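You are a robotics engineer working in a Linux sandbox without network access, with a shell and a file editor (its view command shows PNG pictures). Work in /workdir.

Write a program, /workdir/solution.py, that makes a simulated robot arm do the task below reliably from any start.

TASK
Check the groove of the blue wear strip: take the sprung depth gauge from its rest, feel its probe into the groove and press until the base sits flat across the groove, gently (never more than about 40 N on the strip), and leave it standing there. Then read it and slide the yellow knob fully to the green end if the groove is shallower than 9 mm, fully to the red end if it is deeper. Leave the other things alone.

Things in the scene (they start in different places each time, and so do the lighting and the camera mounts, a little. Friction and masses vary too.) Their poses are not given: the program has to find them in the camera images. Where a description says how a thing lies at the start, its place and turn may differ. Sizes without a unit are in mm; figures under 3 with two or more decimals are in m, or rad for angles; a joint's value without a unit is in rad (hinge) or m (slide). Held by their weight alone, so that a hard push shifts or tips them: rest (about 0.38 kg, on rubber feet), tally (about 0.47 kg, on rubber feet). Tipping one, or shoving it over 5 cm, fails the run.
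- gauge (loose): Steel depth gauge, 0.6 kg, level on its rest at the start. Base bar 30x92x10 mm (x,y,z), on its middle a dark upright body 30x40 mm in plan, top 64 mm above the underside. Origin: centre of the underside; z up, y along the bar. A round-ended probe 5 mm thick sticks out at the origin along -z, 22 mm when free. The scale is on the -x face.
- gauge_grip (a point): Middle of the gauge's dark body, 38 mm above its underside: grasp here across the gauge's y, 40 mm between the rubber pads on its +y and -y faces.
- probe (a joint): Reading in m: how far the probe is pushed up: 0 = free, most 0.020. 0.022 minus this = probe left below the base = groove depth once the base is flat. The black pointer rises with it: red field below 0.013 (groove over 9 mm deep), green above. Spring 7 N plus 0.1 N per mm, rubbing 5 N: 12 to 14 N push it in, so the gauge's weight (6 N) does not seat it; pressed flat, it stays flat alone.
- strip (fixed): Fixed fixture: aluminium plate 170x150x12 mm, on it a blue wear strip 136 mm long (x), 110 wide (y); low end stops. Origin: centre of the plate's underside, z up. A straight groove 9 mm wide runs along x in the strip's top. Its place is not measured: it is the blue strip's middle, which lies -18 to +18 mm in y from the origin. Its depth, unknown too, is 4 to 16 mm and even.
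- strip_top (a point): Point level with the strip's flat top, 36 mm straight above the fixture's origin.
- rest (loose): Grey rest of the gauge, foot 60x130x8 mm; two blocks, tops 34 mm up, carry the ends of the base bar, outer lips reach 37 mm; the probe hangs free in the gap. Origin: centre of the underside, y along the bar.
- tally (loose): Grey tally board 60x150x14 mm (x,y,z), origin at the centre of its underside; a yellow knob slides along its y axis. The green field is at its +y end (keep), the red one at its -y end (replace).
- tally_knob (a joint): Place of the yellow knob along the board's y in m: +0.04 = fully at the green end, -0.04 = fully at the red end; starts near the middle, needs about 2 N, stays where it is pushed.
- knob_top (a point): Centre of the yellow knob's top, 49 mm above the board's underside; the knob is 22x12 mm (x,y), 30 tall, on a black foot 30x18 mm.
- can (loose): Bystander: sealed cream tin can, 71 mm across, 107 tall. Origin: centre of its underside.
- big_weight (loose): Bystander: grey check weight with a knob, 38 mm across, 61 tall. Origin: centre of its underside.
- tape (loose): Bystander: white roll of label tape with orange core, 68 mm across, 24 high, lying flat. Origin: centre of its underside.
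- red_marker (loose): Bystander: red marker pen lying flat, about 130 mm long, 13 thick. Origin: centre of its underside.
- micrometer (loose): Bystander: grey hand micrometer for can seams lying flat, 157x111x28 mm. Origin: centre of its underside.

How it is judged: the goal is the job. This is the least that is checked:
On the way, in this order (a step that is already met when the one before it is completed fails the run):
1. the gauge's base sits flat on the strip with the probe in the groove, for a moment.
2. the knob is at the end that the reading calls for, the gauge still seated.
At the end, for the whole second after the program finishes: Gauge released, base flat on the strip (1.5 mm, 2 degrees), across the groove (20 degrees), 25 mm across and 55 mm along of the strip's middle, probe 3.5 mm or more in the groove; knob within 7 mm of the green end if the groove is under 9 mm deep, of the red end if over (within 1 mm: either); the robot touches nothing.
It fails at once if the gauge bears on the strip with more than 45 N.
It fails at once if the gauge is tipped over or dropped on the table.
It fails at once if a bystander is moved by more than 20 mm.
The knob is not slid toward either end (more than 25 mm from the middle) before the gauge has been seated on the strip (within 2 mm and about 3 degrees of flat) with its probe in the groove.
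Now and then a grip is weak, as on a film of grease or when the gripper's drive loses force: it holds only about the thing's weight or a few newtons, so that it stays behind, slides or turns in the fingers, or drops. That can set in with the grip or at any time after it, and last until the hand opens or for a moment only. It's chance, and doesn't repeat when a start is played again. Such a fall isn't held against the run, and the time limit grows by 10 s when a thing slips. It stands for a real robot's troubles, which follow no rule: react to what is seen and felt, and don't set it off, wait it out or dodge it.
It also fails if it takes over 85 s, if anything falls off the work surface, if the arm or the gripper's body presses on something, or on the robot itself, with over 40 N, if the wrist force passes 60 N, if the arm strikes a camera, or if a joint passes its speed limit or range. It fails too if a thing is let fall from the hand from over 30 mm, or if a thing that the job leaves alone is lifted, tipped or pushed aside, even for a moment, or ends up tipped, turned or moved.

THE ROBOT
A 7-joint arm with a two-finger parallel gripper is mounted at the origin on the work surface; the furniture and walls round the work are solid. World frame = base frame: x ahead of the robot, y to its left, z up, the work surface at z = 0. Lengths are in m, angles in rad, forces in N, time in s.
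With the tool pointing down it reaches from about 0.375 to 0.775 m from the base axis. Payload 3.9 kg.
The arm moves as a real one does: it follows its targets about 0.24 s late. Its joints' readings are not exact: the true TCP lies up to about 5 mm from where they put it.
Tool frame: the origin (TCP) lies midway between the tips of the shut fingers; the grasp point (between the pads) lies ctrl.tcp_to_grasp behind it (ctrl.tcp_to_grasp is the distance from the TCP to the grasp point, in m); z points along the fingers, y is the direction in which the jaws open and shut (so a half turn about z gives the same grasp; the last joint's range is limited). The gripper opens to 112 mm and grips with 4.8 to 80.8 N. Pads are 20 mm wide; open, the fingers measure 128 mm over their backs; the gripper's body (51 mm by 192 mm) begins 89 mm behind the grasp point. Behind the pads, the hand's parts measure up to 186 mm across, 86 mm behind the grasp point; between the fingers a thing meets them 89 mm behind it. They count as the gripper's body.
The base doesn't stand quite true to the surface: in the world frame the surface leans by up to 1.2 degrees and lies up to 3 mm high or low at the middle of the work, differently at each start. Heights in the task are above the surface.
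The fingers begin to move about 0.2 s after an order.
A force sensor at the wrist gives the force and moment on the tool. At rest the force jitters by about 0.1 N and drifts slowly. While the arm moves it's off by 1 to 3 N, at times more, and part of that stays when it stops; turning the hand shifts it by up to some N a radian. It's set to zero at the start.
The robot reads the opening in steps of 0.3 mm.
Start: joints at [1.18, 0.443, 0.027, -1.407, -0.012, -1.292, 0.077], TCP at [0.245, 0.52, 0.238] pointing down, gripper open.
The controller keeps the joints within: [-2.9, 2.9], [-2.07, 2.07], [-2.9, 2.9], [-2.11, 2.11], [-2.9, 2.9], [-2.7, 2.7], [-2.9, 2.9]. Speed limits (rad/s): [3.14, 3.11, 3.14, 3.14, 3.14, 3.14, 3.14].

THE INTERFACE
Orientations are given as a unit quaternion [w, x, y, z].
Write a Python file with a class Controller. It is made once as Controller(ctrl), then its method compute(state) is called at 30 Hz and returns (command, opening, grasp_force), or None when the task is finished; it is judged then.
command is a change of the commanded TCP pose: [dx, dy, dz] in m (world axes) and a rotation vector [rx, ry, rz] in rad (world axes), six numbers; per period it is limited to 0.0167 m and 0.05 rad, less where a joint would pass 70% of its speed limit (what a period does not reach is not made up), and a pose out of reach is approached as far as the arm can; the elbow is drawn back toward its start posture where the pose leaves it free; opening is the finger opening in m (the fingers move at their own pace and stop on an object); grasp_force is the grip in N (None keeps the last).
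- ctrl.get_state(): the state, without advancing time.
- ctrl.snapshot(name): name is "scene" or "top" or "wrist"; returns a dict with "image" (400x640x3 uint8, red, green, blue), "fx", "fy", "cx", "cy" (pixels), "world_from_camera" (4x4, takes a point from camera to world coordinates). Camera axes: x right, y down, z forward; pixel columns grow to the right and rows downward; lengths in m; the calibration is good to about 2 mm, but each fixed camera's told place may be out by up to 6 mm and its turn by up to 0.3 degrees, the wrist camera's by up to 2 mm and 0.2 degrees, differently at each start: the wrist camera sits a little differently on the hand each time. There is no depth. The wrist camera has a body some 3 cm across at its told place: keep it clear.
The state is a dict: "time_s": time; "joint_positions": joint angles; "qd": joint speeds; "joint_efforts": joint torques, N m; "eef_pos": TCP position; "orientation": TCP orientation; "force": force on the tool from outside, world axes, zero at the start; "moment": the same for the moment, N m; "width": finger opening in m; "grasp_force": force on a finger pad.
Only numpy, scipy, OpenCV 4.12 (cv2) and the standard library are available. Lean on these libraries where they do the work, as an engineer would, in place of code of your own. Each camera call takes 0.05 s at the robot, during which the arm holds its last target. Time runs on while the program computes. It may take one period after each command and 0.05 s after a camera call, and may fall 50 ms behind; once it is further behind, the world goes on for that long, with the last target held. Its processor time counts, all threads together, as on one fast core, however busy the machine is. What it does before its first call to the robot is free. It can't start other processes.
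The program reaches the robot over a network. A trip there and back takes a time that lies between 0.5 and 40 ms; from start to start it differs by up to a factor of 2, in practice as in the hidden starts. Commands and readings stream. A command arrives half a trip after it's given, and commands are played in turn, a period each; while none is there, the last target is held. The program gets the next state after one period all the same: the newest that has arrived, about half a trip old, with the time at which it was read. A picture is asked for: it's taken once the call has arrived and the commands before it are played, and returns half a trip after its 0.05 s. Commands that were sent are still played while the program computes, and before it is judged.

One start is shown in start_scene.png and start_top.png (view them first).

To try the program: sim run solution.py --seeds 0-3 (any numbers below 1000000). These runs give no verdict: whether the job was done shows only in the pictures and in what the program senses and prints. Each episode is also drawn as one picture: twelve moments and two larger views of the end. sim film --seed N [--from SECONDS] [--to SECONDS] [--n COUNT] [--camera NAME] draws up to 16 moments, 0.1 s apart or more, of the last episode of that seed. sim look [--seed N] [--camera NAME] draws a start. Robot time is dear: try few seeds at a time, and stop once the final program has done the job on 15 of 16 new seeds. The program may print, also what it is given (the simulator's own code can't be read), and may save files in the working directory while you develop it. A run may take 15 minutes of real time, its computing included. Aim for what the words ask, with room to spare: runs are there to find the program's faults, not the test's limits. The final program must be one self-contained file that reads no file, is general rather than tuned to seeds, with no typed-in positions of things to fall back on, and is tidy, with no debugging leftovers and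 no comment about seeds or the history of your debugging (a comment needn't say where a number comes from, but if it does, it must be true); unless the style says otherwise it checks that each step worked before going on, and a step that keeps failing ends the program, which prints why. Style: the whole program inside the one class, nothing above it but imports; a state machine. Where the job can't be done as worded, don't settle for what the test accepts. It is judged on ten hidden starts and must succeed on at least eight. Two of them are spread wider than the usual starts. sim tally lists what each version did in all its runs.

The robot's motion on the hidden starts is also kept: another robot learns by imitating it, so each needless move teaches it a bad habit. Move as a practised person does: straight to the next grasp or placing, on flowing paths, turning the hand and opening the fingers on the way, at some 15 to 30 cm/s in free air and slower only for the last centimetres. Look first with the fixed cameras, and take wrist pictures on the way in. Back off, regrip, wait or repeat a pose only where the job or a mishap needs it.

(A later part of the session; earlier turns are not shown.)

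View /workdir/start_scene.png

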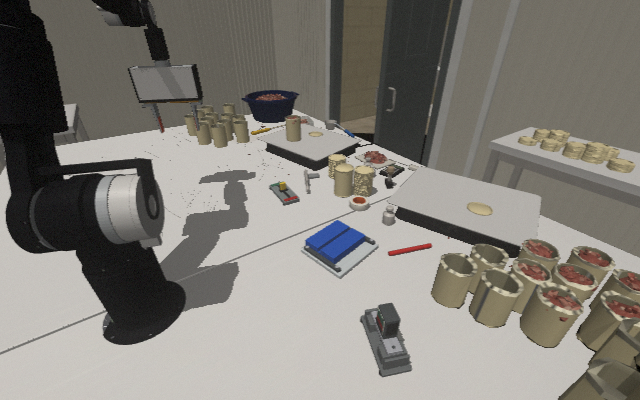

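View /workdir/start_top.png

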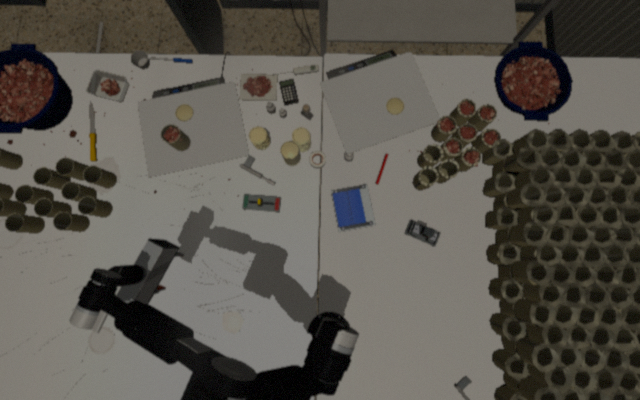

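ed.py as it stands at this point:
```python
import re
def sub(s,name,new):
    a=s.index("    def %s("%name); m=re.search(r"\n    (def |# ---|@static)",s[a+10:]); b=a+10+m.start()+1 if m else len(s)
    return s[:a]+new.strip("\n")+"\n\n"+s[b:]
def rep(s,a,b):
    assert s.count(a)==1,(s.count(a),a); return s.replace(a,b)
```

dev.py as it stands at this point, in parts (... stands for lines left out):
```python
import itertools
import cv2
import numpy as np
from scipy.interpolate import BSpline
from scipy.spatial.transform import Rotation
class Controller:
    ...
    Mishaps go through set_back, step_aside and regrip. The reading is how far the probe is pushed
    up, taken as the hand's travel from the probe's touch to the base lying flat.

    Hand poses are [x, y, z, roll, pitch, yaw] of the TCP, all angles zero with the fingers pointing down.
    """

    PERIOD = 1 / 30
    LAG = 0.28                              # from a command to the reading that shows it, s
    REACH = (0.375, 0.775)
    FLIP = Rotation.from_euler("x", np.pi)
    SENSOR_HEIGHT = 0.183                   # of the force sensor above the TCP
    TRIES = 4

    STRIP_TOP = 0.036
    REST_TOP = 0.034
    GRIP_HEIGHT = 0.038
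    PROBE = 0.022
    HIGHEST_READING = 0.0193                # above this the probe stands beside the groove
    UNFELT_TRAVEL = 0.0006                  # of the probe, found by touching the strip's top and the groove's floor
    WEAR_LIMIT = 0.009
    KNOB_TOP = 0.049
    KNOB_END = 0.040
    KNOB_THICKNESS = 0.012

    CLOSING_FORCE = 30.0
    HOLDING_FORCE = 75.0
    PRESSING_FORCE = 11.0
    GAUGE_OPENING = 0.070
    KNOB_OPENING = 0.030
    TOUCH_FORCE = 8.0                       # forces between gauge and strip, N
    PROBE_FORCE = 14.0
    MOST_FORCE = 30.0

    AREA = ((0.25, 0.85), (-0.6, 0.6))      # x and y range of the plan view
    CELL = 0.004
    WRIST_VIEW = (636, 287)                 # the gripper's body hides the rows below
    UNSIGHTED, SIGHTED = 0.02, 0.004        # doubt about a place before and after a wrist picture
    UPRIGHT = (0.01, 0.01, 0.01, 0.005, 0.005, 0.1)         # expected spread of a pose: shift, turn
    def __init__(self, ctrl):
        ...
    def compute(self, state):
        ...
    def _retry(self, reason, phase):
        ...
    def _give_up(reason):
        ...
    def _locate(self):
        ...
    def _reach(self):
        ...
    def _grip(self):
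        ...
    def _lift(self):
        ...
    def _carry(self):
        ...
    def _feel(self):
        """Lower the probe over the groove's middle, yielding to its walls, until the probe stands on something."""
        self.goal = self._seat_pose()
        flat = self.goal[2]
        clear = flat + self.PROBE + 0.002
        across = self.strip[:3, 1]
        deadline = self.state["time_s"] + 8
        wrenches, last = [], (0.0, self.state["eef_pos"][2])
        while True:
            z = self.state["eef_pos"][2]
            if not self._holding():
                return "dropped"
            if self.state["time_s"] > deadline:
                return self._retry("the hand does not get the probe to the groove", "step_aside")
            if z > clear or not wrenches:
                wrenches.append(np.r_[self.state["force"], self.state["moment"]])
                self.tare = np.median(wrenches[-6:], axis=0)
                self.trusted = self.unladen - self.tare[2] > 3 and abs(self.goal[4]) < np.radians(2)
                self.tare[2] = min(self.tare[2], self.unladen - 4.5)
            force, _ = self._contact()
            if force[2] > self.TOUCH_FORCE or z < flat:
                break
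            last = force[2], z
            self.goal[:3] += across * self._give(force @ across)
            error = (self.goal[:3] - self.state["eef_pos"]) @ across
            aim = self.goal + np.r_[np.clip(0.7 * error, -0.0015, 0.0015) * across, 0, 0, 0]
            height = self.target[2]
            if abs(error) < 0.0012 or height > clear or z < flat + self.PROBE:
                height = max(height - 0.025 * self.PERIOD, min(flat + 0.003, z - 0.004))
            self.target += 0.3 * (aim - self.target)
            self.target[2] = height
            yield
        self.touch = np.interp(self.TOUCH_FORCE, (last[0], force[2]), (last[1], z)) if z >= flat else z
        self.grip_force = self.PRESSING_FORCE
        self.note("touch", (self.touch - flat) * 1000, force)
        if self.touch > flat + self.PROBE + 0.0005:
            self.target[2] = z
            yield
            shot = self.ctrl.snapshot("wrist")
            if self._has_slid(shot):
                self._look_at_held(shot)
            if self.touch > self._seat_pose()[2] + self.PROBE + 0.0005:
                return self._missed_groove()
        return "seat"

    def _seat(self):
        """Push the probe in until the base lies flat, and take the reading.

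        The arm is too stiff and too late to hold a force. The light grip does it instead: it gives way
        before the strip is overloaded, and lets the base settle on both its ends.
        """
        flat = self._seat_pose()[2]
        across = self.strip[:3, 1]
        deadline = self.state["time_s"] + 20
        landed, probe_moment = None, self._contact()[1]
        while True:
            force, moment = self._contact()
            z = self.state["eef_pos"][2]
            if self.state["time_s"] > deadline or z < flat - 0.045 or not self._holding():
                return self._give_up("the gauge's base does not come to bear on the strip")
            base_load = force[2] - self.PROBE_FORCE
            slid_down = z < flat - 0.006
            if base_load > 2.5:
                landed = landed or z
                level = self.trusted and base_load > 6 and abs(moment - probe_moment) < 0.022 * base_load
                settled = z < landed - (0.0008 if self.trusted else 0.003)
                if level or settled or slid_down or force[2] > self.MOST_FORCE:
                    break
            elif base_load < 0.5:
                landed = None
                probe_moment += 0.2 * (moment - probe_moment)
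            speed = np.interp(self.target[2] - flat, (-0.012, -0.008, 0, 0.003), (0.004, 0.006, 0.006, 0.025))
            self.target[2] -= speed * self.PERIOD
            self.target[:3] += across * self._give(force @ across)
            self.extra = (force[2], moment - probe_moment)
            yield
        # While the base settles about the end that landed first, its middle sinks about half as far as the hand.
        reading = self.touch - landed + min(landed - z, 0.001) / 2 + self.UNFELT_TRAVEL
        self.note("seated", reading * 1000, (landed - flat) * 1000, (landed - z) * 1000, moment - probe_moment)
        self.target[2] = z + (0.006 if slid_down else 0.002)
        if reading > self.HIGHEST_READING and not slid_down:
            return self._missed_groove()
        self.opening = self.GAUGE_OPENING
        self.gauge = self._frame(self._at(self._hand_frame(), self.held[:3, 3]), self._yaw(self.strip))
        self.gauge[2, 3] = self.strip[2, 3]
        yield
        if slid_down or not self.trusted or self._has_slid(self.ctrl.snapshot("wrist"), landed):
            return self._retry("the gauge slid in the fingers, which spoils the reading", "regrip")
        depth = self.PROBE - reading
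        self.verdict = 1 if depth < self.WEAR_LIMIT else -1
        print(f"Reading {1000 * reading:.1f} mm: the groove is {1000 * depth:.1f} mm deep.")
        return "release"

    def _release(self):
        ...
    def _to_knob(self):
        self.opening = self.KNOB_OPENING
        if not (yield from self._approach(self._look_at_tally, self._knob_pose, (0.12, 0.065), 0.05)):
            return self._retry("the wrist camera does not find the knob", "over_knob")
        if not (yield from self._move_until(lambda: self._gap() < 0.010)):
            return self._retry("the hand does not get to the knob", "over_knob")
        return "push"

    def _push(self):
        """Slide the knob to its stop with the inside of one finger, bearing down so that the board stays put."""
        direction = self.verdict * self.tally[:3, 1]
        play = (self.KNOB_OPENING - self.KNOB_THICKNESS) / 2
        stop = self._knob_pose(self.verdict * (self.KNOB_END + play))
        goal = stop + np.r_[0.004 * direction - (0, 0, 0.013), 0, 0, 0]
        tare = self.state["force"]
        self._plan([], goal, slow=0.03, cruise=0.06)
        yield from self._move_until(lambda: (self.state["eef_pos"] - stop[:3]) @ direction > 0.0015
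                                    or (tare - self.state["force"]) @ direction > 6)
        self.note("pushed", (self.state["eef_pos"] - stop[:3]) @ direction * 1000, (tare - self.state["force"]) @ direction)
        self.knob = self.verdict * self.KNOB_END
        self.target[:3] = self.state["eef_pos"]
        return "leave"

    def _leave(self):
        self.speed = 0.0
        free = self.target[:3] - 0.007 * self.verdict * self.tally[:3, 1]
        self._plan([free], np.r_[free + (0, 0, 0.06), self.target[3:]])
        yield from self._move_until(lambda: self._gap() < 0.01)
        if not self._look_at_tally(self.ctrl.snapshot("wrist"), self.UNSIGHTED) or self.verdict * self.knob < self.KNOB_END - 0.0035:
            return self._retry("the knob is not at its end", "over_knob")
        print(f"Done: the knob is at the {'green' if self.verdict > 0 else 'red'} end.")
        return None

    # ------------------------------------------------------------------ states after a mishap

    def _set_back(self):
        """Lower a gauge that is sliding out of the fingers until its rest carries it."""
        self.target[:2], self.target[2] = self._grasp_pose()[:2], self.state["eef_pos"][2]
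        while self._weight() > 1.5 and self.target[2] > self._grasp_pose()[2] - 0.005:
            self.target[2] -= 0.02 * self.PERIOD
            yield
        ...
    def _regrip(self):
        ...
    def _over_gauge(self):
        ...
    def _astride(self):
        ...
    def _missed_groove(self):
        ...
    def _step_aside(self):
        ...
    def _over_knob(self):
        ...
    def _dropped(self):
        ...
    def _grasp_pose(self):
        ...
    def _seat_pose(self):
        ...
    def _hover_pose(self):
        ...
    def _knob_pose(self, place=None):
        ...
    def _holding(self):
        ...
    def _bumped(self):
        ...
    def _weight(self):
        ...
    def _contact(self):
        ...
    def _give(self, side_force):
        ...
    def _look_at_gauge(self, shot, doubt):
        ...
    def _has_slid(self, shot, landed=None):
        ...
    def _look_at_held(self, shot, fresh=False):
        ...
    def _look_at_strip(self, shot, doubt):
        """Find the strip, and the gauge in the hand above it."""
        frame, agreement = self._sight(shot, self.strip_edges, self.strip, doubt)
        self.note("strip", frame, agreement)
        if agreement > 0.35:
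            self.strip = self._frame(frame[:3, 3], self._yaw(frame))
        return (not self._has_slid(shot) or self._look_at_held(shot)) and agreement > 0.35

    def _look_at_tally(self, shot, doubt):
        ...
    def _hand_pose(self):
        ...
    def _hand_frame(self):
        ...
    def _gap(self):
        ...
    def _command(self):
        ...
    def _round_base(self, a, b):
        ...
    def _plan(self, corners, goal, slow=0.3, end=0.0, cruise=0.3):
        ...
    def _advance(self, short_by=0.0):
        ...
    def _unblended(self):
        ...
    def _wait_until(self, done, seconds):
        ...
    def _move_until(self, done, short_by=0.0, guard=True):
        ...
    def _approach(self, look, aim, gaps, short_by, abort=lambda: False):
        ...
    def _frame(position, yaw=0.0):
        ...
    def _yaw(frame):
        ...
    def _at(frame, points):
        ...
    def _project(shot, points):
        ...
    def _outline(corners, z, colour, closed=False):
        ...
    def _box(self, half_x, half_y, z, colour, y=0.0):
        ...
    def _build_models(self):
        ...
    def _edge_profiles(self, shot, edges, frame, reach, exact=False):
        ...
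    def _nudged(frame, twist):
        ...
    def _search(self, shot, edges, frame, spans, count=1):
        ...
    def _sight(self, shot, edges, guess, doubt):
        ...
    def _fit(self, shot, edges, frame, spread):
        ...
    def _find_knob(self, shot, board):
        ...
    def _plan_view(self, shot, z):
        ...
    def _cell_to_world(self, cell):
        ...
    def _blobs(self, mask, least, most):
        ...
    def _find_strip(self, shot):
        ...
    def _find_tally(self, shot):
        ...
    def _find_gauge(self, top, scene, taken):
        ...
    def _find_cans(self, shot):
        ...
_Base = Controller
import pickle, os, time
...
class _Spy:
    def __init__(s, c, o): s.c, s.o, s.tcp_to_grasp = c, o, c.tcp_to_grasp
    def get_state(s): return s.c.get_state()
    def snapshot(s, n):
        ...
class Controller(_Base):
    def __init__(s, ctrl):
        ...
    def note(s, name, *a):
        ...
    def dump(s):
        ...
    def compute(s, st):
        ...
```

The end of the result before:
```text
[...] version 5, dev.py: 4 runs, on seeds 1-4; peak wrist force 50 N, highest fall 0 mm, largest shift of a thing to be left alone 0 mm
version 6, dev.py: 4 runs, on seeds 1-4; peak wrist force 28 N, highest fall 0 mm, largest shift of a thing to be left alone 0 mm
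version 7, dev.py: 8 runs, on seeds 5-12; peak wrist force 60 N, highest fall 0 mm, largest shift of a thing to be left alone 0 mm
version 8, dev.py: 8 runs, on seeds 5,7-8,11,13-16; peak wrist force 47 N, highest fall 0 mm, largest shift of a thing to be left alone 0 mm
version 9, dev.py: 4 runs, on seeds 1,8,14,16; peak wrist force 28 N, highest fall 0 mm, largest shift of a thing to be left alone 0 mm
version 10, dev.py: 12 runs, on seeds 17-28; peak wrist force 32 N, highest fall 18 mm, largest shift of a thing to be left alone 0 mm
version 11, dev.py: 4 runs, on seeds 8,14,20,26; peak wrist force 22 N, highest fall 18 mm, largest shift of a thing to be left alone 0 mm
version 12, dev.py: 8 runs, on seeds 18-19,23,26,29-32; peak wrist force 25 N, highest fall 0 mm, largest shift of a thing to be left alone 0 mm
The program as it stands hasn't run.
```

```bash
cd /workdir; cat show.py; cat lib.py; python3 - <<'E'
import pickle,numpy as np
np.set_printoptions(precision=1,suppress=True,linewidth=170)
for id in (83419,57246):
    log,shots,notes=pickle.load(open(f'd/r_{id}.pkl','rb'))
    for n in notes:
        if n[0] in('tally','pushed'):
            a=n[4]
            print(n[0],n[1],round(n[2],2),(a[0][:3,3]*1000,np.degrees(np.arctan2(a[0][1,0],a[0][0,0])).round(1),a[1:]) if n[0]=='tally' else a)
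    b=[n for n in notes if n[0]=='tally'][0][4][0]
    first=None
    for st,sent,ph,op,ex in log:
        if ph in('push','leave'):
            if first is None: first=st['force']; t0=st['time_s']
            if st['time_s']<t0+2.6:
                print(ph,round(st['time_s'],2),(st['eef_pos']-b[:3,3])@b[:3,:3]*1000,(sent[:3]-b[:3,3])@b[:3,:3]*1000,(st['force']-first)@b[:3,:3],round(st['width']*1000,1))
E
```

```text
import pickle,sys,cv2,numpy as np
np.set_printoptions(precision=2,suppress=True,linewidth=190)
log,shots,notes=pickle.load(open('d/r_%s.pkl'%sys.argv[1],'rb'))
a,b=float(sys.argv[2]),float(sys.argv[3]);k=int(sys.argv[4]) if len(sys.argv)>4 else 1
from scipy.spatial.transform import Rotation as R
for st,sent,ph,op,ex in log[::k]:
    if a<=st['time_s']<=b:
        e=(R.from_quat(st['orientation'],scalar_first=True)*R.from_euler('x',np.pi)).as_euler('xyz',degrees=True)
        print('%.2f'%st['time_s'],ph,'cz %.2f'%(sent[2]*1e3),'z %.2f'%(st['eef_pos'][2]*1e3),(st['eef_pos']-sent[:3])[:2]*1e3,e[:2],'F',st['force'].round(1),np.array(ex),'cr %.2f'%np.degrees(sent[3]),'%.1f %.0f'%(st['width']*1e3,st['grasp_force']))
import pickle,cv2,numpy as np,glob,time
from scipy.spatial.transform import Rotation
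np.set_printoptions(precision=2,suppress=True,linewidth=170)
ns={};exec(open('head.part').read()+open('vis.part').read(),ns)
v=object.__new__(ns['Controller']);v._build_models();cv2.setNumThreads(1)
def P(f): return None if f is None else np.r_[f[:3,3]*1e3,np.degrees(Rotation.from_matrix(f[:3,:3]).as_euler('xyz'))].round(1)
def load(f): return pickle.load(open('d/r_%s.pkl'%f,'rb'))
def crop(s,e,f,k=5,w=640,h=480,up=.03):
    im=cv2.resize((255*(s['image'][:,:,::-1]/255)**.7).astype(np.uint8),None,fx=k,fy=k,interpolation=cv2.INTER_CUBIC)
    for u in v._project(s,v._at(f,e[:,:3])): cv2.circle(im,tuple(((u+.5)*k-.5).round().astype(int)),1,(0,255,255),-1)
    return cv2.getRectSubPix(im,(w,h),tuple(v._project(s,v._at(f,(0,0,up)))*k))
def grid(T,n,fn='pics/a.png'):
    T=T+[T[0]*0]*(-len(T)%n);cv2.imwrite(fn,np.vstack([np.hstack(T[i:i+n]) for i in range(0,len(T),n)]))
tally to_knob 11.28 (array([514.7, 271.4,   5.7]), np.float64(-24.1), (np.float64(0.7880794701986755), np.float64(11.017929930580983)))
tally to_knob 11.67 (array([514.8, 272.1,   6.4]), np.float64(-24.0), (np.float64(0.7218543046357616), np.float64(11.788972935612707)))
pushed push 13.61 (np.float64(1.9651741553826716), np.float64(1.6768183271288066))
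tally leave 14.31 (array([513.1, 264.6,   5.8]), np.float64(-23.9), (np.float64(0.6754966887417219), np.float64(-35.42980556618519)))
tally to_knob 14.42 (array([513.1, 264.4,   5.9]), np.float64(-23.8), (np.float64(0.6688741721854304), np.float64(-35.57394231397887)))
tally to_knob 14.53 (array([513.4, 264.3,   6. ]), np.float64(-23.8), (np.float64(0.6754966887417219), np.float64(-35.43711944894151)))
pushed push 16.54 (np.float64(1.5249430948292317), np.float64(4.038959274412572))
tally leave 17.27 (array([511. , 259.9,   5.9]), np.float64(-24.3), (np.float64(0.7086092715231788), np.float64(-38.48007184089447)))
push 12.07 [ 0.7 11.5 47.4] [-0.2 11.3 38.4] [0. 0. 0.] 30.1
push 12.11 [ 0.5 11.6 45.6] [-0.2  9.5 38.1] [-0.5 -0.   0.1] 30.1
push 12.14 [ 0.3 11.8 44.2] [-0.2  7.6 37.7] [-0.5 -0.2  0. ] 30.1
push 12.18 [ 0.2 11.9 43. ] [-0.2  5.6 37.3] [-0.4 -0.2 -0.5] 30.1
push 12.21 [ 0.1 12.1 42.2] [-0.2  3.6 36.9] [ 0.1 -0.3  0.7] 30.1
push 12.24 [-0.1 12.1 41.5] [-0.2  1.7 36.5] [-0.3 -0.1  0.4] 30.1
push 12.28 [-0.3 11.8 40.9] [-0.2 -0.3 36.1] [0.2 0.2 0.9] 30.1
push 12.31 [-0.6 11.4 40.2] [-0.2 -2.2 35.7] [0.4 0.  1.2] 30.1
push 12.34 [-1.1 10.6 39.3] [-0.2 -4.2 35.3] [ 0.6 -0.4  1.1] 30.1
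push 12.38 [-1.8  9.6 38.3] [-0.2 -6.2 34.9] [-0.2 -0.4  0.7] 30.1
push 12.41 [-2.5  8.4 37.2] [-0.2 -8.1 34.6] [ 1.1 -0.3  1. ] 30.1
push 12.44 [-3.2  7.  36. ] [ -0.2 -10.1  34.2] [ 0.3 -0.4  1.1] 30.1
push 12.47 [-3.6  5.3 34.7] [ -0.2 -12.   33.8] [-0.3  0.2  1.4] 30.1
push 12.51 [-3.8  3.4 33.6] [ -0.2 -14.   33.4] [0.2 0.1 0.8] 30.1
push 12.54 [-3.7  1.9 33. ] [ -0.2 -16.   33. ] [-0.2  2.2  2.8] 30.1
push 12.57 [-3.4  0.4 32.8] [ -0.2 -17.9  32.6] [-1.2  2.6  1.9] 30.1
push 12.61 [-3.3 -1.4 32.8] [ -0.2 -19.9  32.2] [-1.1  1.6  1.4] 30.1
push 12.64 [-3.  -3.2 32.8] [ -0.2 -21.8  31.8] [-0.4  1.3  0.3] 30.1
push 12.68 [-2.8 -5.  32.8] [ -0.2 -23.8  31.4] [ 0.5  1.1 -0.6] 30.1
push 12.71 [-2.5 -6.9 32.8] [ -0.2 -25.8  31. ] [0.6 1.2 0.7] 30.1
push 12.74 [-2.3 -8.8 32.8] [ -0.2 -27.7  30.6] [-0.1  1.8  0.9] 30.1
push 12.78 [ -2.1 -10.6  32.8] [ -0.2 -29.7  30.2] [-0.4  1.2  2. ] 30.1
push 12.81 [ -2.  -12.5  32.7] [ -0.2 -31.7  29.9] [-1.   2.1  2.5] 30.1
push 12.84 [ -1.9 -14.5  32.7] [ -0.2 -33.6  29.5] [-1.2  2.1  2.4] 30.1
push 12.88 [ -1.7 -16.6  32.5] [ -0.2 -35.6  29.1] [-1.   2.3  2.3] 30.1
push 12.91 [ -1.4 -18.8  32.3] [ -0.2 -37.5  28.7] [-1.1  2.1  2.7] 30.1
push 12.94 [ -1.1 -21.   32.1] [ -0.2 -39.5  28.3] [-1.   2.   2.4] 30.1
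push 12.97 [ -0.8 -23.2  31.8] [ -0.2 -41.5  27.9] [-0.4  2.1  1.9] 30.1
push 13.01 [ -0.5 -25.4  31.5] [ -0.2 -43.1  27.6] [-1.   2.1  3. ] 30.1
push 13.04 [ -0.3 -27.5  31.1] [ -0.2 -44.1  27.4] [-1.6  2.3  2.1] 30.1
push 13.07 [ -0.1 -29.5  30.8] [ -0.2 -45.1  27.2] [-0.6  2.6  2. ] 30.1
push 13.11 [  0.  -31.6  30.4] [ -0.2 -46.   27. ] [-0.3  2.4  1.8] 30.1
push 13.14 [  0.1 -33.6  30.1] [ -0.2 -47.   26.8] [-0.6  1.7  2.6] 30.1
push 13.18 [  0.2 -35.5  29.8] [ -0.2 -48.   26.6] [-0.4  1.6  2.6] 30.1
push 13.21 [  0.3 -37.3  29.4] [ -0.2 -49.   26.4] [-0.7  1.5  3. ] 30.1
push 13.24 [  0.3 -38.9  29.1] [ -0.2 -50.   26.2] [-0.2  1.3  2.6] 30.1
push 13.28 [  0.3 -40.4  28.8] [ -0.2 -50.9  26. ] [-0.2  1.4  2.7] 30.1
push 13.31 [  0.3 -41.8  28.6] [ -0.2 -51.9  25.8] [0.  1.9 3. ] 30.1
push 13.34 [  0.3 -43.1  28.3] [ -0.2 -52.5  25.7] [0.4 1.9 3.7] 30.1
push 13.38 [  0.3 -44.3  28. ] [ -0.2 -52.5  25.7] [-0.2  1.9  2.6] 30.1
push 13.41 [  0.2 -45.4  27.8] [ -0.2 -52.5  25.7] [0.4 1.7 2.7] 30.1
push 13.44 [  0.2 -46.5  27.5] [ -0.2 -52.5  25.7] [0.1 1.9 2.4] 30.1
push 13.47 [  0.2 -47.6  27.3] [ -0.2 -52.5  25.7] [0.3 1.7 2.6] 30.1
push 13.51 [  0.1 -48.5  27.1] [ -0.2 -52.5  25.7] [0.2 1.6 2.5] 30.1
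push 13.54 [  0.1 -49.3  27. ] [ -0.2 -52.5  25.7] [0.9 1.8 2.6] 30.1
push 13.57 [  0.1 -50.   26.8] [ -0.2 -52.5  25.7] [0.9 1.7 2.5] 30.1
leave 13.61 [  0.1 -50.5  26.7] [  0.1 -49.6  27. ] [0.6 1.7 1.9] 30.1
leave 13.64 [  0.  -50.9  26.7] [  0.1 -48.6  28.1] [0.7 1.7 1.8] 30.1
leave 13.68 [  0.  -51.2  26.6] [  0.1 -47.5  30.2] [0.5 1.8 2.1] 30.1
leave 13.71 [  0.  -51.4  26.6] [  0.1 -46.6  33.4] [0.4 1.5 1.9] 30.1
leave 13.74 [  0.  -51.4  26.6] [  0.1 -45.8  37.5] [0.3 1.7 1.5] 30.1
leave 13.78 [  0.  -51.4  26.6] [  0.1 -45.2  42.6] [0.3 1.6 1.6] 30.1
leave 13.81 [  0.  -51.4  26.6] [  0.1 -44.6  48.5] [0.4 1.6 1.5] 30.1
leave 13.84 [ -0.1 -51.5  26.8] [  0.1 -44.2  55.4] [ 1.   1.8 -2. ] 30.1
leave 13.88 [ -0.4 -51.9  27.5] [  0.1 -43.9  61.8] [ 0.9  0.1 -1.3] 30.1
leave 13.91 [ -0.6 -52.   29.1] [  0.1 -43.7  67.6] [-0.1 -0.1 -1.9] 30.1
leave 13.94 [ -0.5 -51.8  31.7] [  0.1 -43.6  72.7] [ 0.8 -0.6 -0.3] 30.1
leave 13.97 [ -0.2 -51.2  35. ] [  0.1 -43.6  77. ] [-0.1 -0.2  0. ] 30.1
leave 14.01 [  0.3 -50.4  39.1] [  0.1 -43.5  80.6] [0.4 0.1 0.4] 30.1
leave 14.04 [  0.8 -49.5  43.8] [  0.1 -43.5  83.5] [ 0.1  0.9 -0.4] 30.1
leave 14.07 [  1.3 -48.6  48.8] [  0.1 -43.5  85.5] [ 0.2  1.1 -0.2] 30.1
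leave 14.11 [  1.7 -47.9  53.9] [  0.1 -43.5  86.7] [ 0.1 -0.1 -0.2] 30.1
leave 14.14 [  2.  -47.4  58.8] [  0.1 -43.5  86.7] [0.3 0.3 0.7] 30.1
leave 14.18 [  2.1 -47.   63.5] [  0.1 -43.5  86.7] [-0.4  0.8  1.1] 30.1
leave 14.21 [  2.2 -46.6  67.9] [  0.1 -43.5  86.7] [ 0.2 -0.8  1.4] 30.1
leave 14.24 [  2.3 -46.2  71.9] [  0.1 -43.5  86.7] [-0.  -0.3  1.5] 30.1
leave 14.28 [  2.4 -45.8  75.3] [  0.1 -43.5  86.7] [ 0.7 -0.2  0.6] 30.1
tally to_knob 14.24 (array([ 308.4, -363.4,    1.1]), np.float64(-23.9), (np.float64(0.8211920529801324), np.float64(11.457763039014107)))
tally to_knob 14.65 (array([ 310. , -362.1,    0.5]), np.float64(-23.8), (np.float64(0.7284768211920529), np.float64(11.450168893708396)))
pushed push 16.19 (np.float64(1.8832873739467306), np.float64(2.8147908764072027))
tally leave 16.96 (array([ 311.5, -356.9,    2.3]), np.float64(-23.6), (np.float64(0.6754966887417219), np.float64(40.98320046919166)))
push 15.06 [ 0.9 12.1 46.4] [ 0.9 14.  37.2] [0. 0. 0.] 30.1
push 15.09 [ 0.8 12.4 44.6] [ 0.9 15.7 36.7] [-0.7  0.3  0.2] 30.1
push 15.12 [ 0.8 12.6 43.2] [ 0.9 17.6 36.1] [-1.   0.7 -0.3] 30.1
push 15.16 [ 0.8 12.8 42.1] [ 0.9 19.5 35.5] [-0.5  0.5 -0.4] 30.1
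push 15.19 [ 0.9 13.  41.2] [ 0.9 21.4 34.9] [-0.3  0.6 -0.1] 30.1
push 15.22 [ 0.9 13.2 40.5] [ 0.9 23.3 34.3] [-0.7  0.3  0.1] 30.1
push 15.26 [ 0.9 13.6 39.8] [ 0.9 25.2 33.7] [-1.1  0.6 -0.2] 30.1
push 15.29 [ 0.7 13.9 39.2] [ 0.9 27.1 33.1] [-0.8  0.7 -0.2] 30.1
push 15.32 [ 0.4 14.2 38.6] [ 0.9 29.  32.5] [-0.8  0.5 -0.5] 30.1
push 15.36 [ 0.1 14.8 38. ] [ 0.9 31.  31.9] [-0.6  0.1 -0.3] 30.1
push 15.39 [-0.1 15.7 37.4] [ 0.9 32.9 31.3] [-1.2 -0.5 -0.3] 30.1
push 15.43 [-0.2 17.1 36.8] [ 0.9 34.8 30.7] [-1.4  0.2  0.2] 30.1
push 15.46 [-0.2 18.7 36.2] [ 0.9 36.7 30.1] [-1.4  0.3  0.2] 30.1
push 15.49 [-0.1 20.6 35.6] [ 0.9 38.6 29.5] [-1.6  0.2  0.3] 30.1
push 15.53 [ 0.1 22.5 35. ] [ 0.9 40.5 28.9] [-1.6 -1.3  2.2] 30.1
push 15.56 [ 0.4 24.3 34.4] [ 0.9 42.4 28.3] [-1.7 -0.8  2.3] 30.1
push 15.59 [ 0.5 26.2 33.9] [ 0.9 44.3 27.7] [-1.  -1.8  1.7] 30.1
push 15.62 [ 0.6 28.2 33.3] [ 0.9 45.8 27.3] [-1.1 -1.7  1.5] 30.1
push 15.66 [ 0.8 30.3 32.7] [ 0.9 46.8 27. ] [-1.4 -2.   1.1] 30.1
push 15.69 [ 0.9 32.6 32.1] [ 0.9 47.7 26.7] [-0.8 -1.6  1.5] 30.1
push 15.72 [ 1.  34.8 31.5] [ 0.9 48.7 26.4] [-0.1 -1.4  1.8] 30.1
push 15.76 [ 1.1 36.9 30.9] [ 0.9 49.6 26.1] [-0.3 -1.6  1.3] 30.1
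push 15.79 [ 1.1 38.9 30.3] [ 0.9 50.6 25.8] [-0.6 -1.5  2. ] 30.1
push 15.82 [ 1.2 40.7 29.8] [ 0.9 51.5 25.5] [-0.7 -1.3  2.5] 30.1
push 15.86 [ 1.2 42.4 29.4] [ 0.9 52.5 25.2] [-1.6 -1.7  2.7] 30.1
push 15.89 [ 1.3 43.9 28.9] [ 0.9 53.4 24.9] [-1.2 -2.4  2.8] 30.1
push 15.93 [ 1.3 45.3 28.6] [ 0.9 54.4 24.6] [-1.1 -1.6  2.9] 30.1
push 15.96 [ 1.3 46.5 28.1] [ 0.9 54.8 24.5] [-0.8 -1.5  3. ] 30.1
push 15.99 [ 1.2 47.7 27.6] [ 0.9 54.8 24.5] [-0.6 -1.5  2.6] 30.1
push 16.02 [ 1.2 48.8 27.1] [ 0.9 54.8 24.5] [-0.7 -2.   2.5] 30.1
push 16.06 [ 1.1 49.9 26.7] [ 0.9 54.8 24.5] [-0.8 -1.3  2.5] 30.1
push 16.09 [ 1.1 50.9 26.4] [ 0.9 54.8 24.5] [-0.8 -0.9  2.6] 30.1
push 16.12 [ 1.2 51.6 26.1] [ 0.9 54.8 24.5] [-1.2 -3.1  3.8] 30.1
push 16.16 [ 1.2 52.2 26. ] [ 0.9 54.8 24.5] [-0.8 -3.2  4. ] 30.1
leave 16.19 [ 1.2 52.7 25.8] [ 1.2 51.8 26.1] [-0.7 -2.8  3.7] 30.1
leave 16.23 [ 1.2 53.1 25.7] [ 1.2 50.8 27.1] [-0.7 -3.1  4. ] 30.1
leave 16.26 [ 1.2 53.4 25.6] [ 1.2 49.7 29.3] [-0.6 -3.   3.7] 30.1
leave 16.29 [ 1.1 53.6 25.5] [ 1.2 48.8 32.5] [-0.1 -2.6  3.2] 30.1
leave 16.32 [ 1.1 53.6 25.5] [ 1.2 48.  36.6] [-0.4 -2.5  3. ] 30.1
leave 16.36 [ 1.1 53.7 25.5] [ 1.2 47.3 41.7] [-0.3 -2.6  3.1] 30.1
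leave 16.39 [ 1.1 53.7 25.5] [ 1.2 46.8 47.6] [-0.5 -2.6  3.2] 30.1
leave 16.43 [ 1.1 53.7 25.5] [ 1.2 46.4 54.5] [ 0.8 -3.4  2.5] 30.1
leave 16.46 [ 0.1 54.2 25.5] [ 1.2 46.1 60.9] [ 0.9 -0.5 -0.9] 30.1
leave 16.49 [-1.3 54.9 26.1] [ 1.2 45.9 66.7] [ 0.2 -0.6 -2.3] 30.1
leave 16.52 [-2.3 55.7 27.7] [ 1.2 45.8 71.7] [ 0.1 -0.3 -2.8] 30.1
leave 16.56 [-2.3 56.3 30.5] [ 1.2 45.8 76.1] [-0.4 -0.5 -2.4] 30.1
leave 16.59 [-1.7 56.3 34.4] [ 1.2 45.7 79.7] [-0.8 -1.6 -1.6] 30.1
leave 16.62 [-0.7 56.1 39.1] [ 1.2 45.7 82.5] [-0.5  0.3 -0.8] 30.1
leave 16.66 [ 0.2 55.7 44.1] [ 1.2 45.7 84.6] [-0.6  0.  -0.1] 30.1
leave 16.69 [ 0.7 55.  49.2] [ 1.2 45.7 85.8] [-0.7  0.9  0.6] 30.1
leave 16.73 [ 1.  54.3 54.2] [ 1.2 45.7 85.8] [-0.6  0.2 -0.7] 30.1
leave 16.76 [ 1.1 53.5 58.9] [ 1.2 45.7 85.8] [-1.  -0.3 -1.4] 30.1
leave 16.79 [ 1.2 52.9 63.2] [ 1.2 45.7 85.8] [-1.3 -0.1 -1.3] 30.1
leave 16.82 [ 1.2 52.1 67.3] [ 1.2 45.7 85.8] [-0.9  0.4 -0.8] 30.1
leave 16.86 [ 1.3 51.3 70.9] [ 1.2 45.7 85.8] [-1.  -0.7 -0.1] 30.1
leave 16.89 [ 1.4 50.4 74. ] [ 1.2 45.7 85.8] [-0.7  0.6  0.6] 30.1
leave 16.93 [ 1.4 49.7 76.6] [ 1.2 45.7 85.8] [-1.4  0.6  0.9] 30.1
```

```bash
cd /workdir; cp head.part head.v12; python3 - <<'E'
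from ed import *
s=open('head.part').read()
s=sub(s,'_push','''
    def _push(self):
        """Pinch the knob and slide it to its stop, bearing down so that the board stays put."""
        direction = self.verdict * self.tally[:3, 1]
        stop = self._knob_pose(self.verdict * self.KNOB_END)
        self.opening, self.grip_force = 0.0, self.KNOB_FORCE
        yield from self._move_until(lambda: self.state["width"] < self.KNOB_OPENING - 0.003)
        self._plan([], stop + np.r_[0.003 * direction - (0, 0, 0.010), 0, 0, 0], slow=0.03, cruise=0.08)
        tare = self.state["force"]
        yield from self._move_until(lambda: (self.state["eef_pos"] - stop[:3]) @ direction > 0.001
                                    or (tare - self.state["force"]) @ direction > 7)
        self.note("pushed", (self.state["eef_pos"] - stop[:3]) @ direction * 1000, (tare - self.state["force"]) @ direction, self.state["force"][2]-tare[2], self.state["width"]*1000)
        self.knob = self.verdict * self.KNOB_END
        self.target[:3] = self.state["eef_pos"]
        return "leave"
''')
s=sub(s,'_leave','''
    def _leave(self):
        self.opening, self.speed = self.KNOB_OPENING, 0.0
        if not (yield from self._wait_until(lambda: self.state["width"] > self.KNOB_THICKNESS + 0.002, 1.5)):
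            return self._retry("the fingers do not open", "leave")
        self._plan([], self.target + (0, 0, 0.06, 0, 0, 0))
        yield from self._move_until(lambda: self._gap() < 0.01, guard=False)
        seen = self._look_at_tally(self.ctrl.snapshot("wrist"), self.UNSIGHTED)
        if not seen or self.verdict * self.knob < self.KNOB_END - 0.0035:
            return self._retry("the knob is not seen at its end", "over_knob")
        print(f"Done: the knob is at the {'green' if self.verdict > 0 else 'red'} end.")
        return None
''')
s=rep(s,"    PRESSING_FORCE = 11.0\n","    PRESSING_FORCE = 11.0\n    KNOB_FORCE = 6.0\n")
s=rep(s,"    LAG = 0.28                              # from a command to the reading that shows it, s\n","")
s=sub(s,'_has_slid','''
    def _slide(self, shot, hand_height=None):
        """How far the gauge has slid in the fingers: by now, or by the time the hand was at the given height."""
        hand = shot["world_from_camera"] @ self.camera_from_hand
        if hand_height is not None:
            hand[2, 3] = hand_height
        expected = hand @ self.held
        frame, agreement = self._fit(shot, self.held_edges, expected, (1e-5, 5e-4, 5e-3, 1e-4, 1e-4, 1e-4))
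        self.note("slid?", (frame[2, 3] - expected[2, 3]) * 1000, agreement)
        return abs(frame[2, 3] - expected[2, 3]) if agreement > 0.45 else np.inf
''')
s=rep(s,"if self._has_slid(shot):","if self._slide(shot) > self.SLIP:")
s=rep(s,"(not self._has_slid(shot) or","(self._slide(shot) < self.SLIP or")
s=rep(s,'''        if slid_down or not self.trusted or self._has_slid(self.ctrl.snapshot("wrist"), landed):
            return self._retry("the gauge slid in the fingers, which spoils the reading", "regrip")
        depth = self.PROBE - reading
''','''        depth = self.PROBE - reading
        harmless = np.clip(abs(depth - self.WEAR_LIMIT), self.SLIP, 2 * self.SLIP)
        if slid_down or not self.trusted or self._slide(self.ctrl.snapshot("wrist"), landed) > harmless:
            return self._retry("the gauge slid in the fingers, which spoils the reading", "regrip")
''')
s=rep(s,"    WEAR_LIMIT = 0.009\n","    WEAR_LIMIT = 0.009\n    SLIP = 0.0012                           # least slide in the fingers that is acted on\n")
open('head.part','w').write(s)
E
cat head.part vis.part hook.part > dev.py; sim run dev.py --seeds 18,23,30,33 | grep -v "drawn\|carry slid? -\?0\.[0-5]\|printed\|weight"| sed 's/peaks.*limit)//'
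```

```text
seed 18: ran (15.75 s)
  : {'wrist_N': 24.29, 'joint_speed': 0.31}
    1.91 reach gauge [359.9 324.7  36.5   0.   -0.2 -18.8] 0.66
    2.32 reach gauge [360.2 326.7  40.    0.   -0.4 -19.3] 0.61
    3.89 lift held [ -1.8   0.2 -29.4   0.   -0.    0. ] 0.61
    5.38 carry strip [496.4 -43.7  40.2   0.   -0.2  -3. ] 0.74
    5.92 carry strip [495.3 -42.5  38.4  -0.   -0.   -2.9] 0.58
    5.92 carry slid? 0.7 0.54
    6.99 feel touch 17.14 [-1.28  1.22  9.77]
    8.19 seat seated 17.53 0.5 0.58 -0.23
    8.22 seat slid? 0.73 0.67
    Reading 17.5 mm: the groove is 4.5 mm deep.
    8.93 release left [ 2.1 -0.   1.2  0.  -0.1  0.2] 0.77
    10.57 to_knob tally [ 308.5 -363.5    1.4    0.     0.   -24. ] 0.84 11.44
    10.99 to_knob tally [ 309.9 -362.     0.8    0.1    0.1  -23.8] 0.76 11.18
    13.40 push pushed -0.11 2.3 12.96 12.04
    14.37 leave tally [ 310.6 -362.5    2.1    0.1    0.1  -23.9] 0.68 40.73
    Done: the knob is at the green end.
    /workdir/d/r_57246.pkl
seed 23: ran (16.66 s)
  : {'wrist_N': 23.6, 'joint_speed': 0.38}
    3.21 reach gauge [ 527.  -186.9   39.5    0.    -0.   -20.5] 0.91
    3.62 reach gauge [ 527.6 -186.4   40.5    0.     0.   -20.7] 0.96
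    5.19 lift held [  2.2   0.2 -23.3  -0.   -0.   -0. ] 0.91
    6.28 carry strip [495.4  63.8  38.   -0.    0.1  -1. ] 0.62
    6.82 carry strip [496.2  63.   40.2  -0.    0.1  -1. ] 0.66
    8.39 feel touch 6.18 [-1.53  0.17 10.74]
    9.36 seat seated 6.91 0.18 0.61 -0.21
    9.39 seat slid? 0.32 0.87
    Reading 6.9 mm: the groove is 15.1 mm deep.
    10.10 release left [ 1.  -0.5 -0.1  0.  -0.2 -0. ] 0.94
    11.28 to_knob tally [514.7 271.4   5.7  -0.   -0.  -24.1] 0.79 11.02
    11.67 to_knob tally [514.8 272.1   6.4  -0.1  -0.1 -24. ] 0.72 11.79
    14.34 push pushed -1.86 2.19 11.52 12.04
    15.28 leave tally [515.1 272.2   5.7  -0.1  -0.2 -23.8] 0.71 -37.46
    Done: the knob is at the red end.
    /workdir/d/r_83419.pkl
seed 30: ran (15.32 s)
  : {'wrist_N': 24.82, 'joint_speed': 0.21}
    1.96 reach gauge [432.5 210.8  28.8   0.   -0.2   2. ] 0.73
    2.38 reach gauge [431.6 212.4  28.1   0.   -0.4   2.2] 0.82
    3.99 lift held [ -0.7   0.2 -26.3  -0.    0.    0. ] 0.77
    5.17 carry strip [491.1 -83.3  36.4   0.   -0.    2.9] 0.79
    5.76 carry strip [489.7 -81.8  33.4  -0.   -0.    3. ] 0.57
    7.01 feel touch 14.09 [-1.16  0.14 10.23]
    8.14 seat seated 15.09 -0.26 0.27 -0.2
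    8.18 seat slid? 1.39 0.87
    Reading 15.1 mm: the groove is 6.9 mm deep.
    8.89 release left [ 1.7 -0.5  2.7  0.  -0.  -0.1] 0.93
    10.03 to_knob tally [ 437.3 -283.6    2.6    0.     0.    -4.3] 0.79 0.87
    10.42 to_knob tally [ 438.4 -281.3    1.8    0.     0.1   -4.5] 0.76 1.29
    12.93 push pushed 0.41 3.55 12.64 12.34
    13.93 leave tally [ 439.6 -281.4    4.7    0.1    0.1   -4.2] 0.72 41.24
    Done: the knob is at the green end.
    /workdir/d/r_55944.pkl
seed 33: ran (15.14 s)
  : {'wrist_N': 23.36, 'joint_speed': 0.28}
    1.75 reach gauge [388.3 323.7  29.8  -0.    0.1  -1.5] 0.88
    2.17 reach gauge [388.1 325.   31.   -0.    0.2  -1.7] 0.8
    3.75 lift held [ -0.4   0.2 -24.7  -0.    0.   -0. ] 0.66
    4.70 carry strip [488.4 112.4  37.    0.3   0.3   8.5] 0.88
    5.28 carry strip [486.6 114.   33.5   0.    0.    8.3] 0.55
    6.62 feel touch 10.04 [-1.24  0.88 12.23]
    7.66 seat seated 11.45 -0.75 0.11 -0.18
    7.69 seat slid? 1.32 0.74
    Reading 11.4 mm: the groove is 10.6 mm deep.
    8.40 release left [ 1.4 -0.4 -0.3 -0.   0.2 -0.3] 0.93
    9.94 to_knob tally [ 423.9 -220.3    4.7   -0.    -0.    14.8] 0.74 -9.78
    10.35 to_knob tally [ 424.5 -218.4    3.6    0.    -0.    14.4] 0.79 -10.68
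    12.79 push pushed 0.02 6.03 12.27 12.04
    13.76 leave tally [ 424.8 -218.1    5.4    0.     0.    14.7] 0.73 -39.76
    Done: the knob is at the red end.
    /workdir/d/r_33118.pkl
4 run
```

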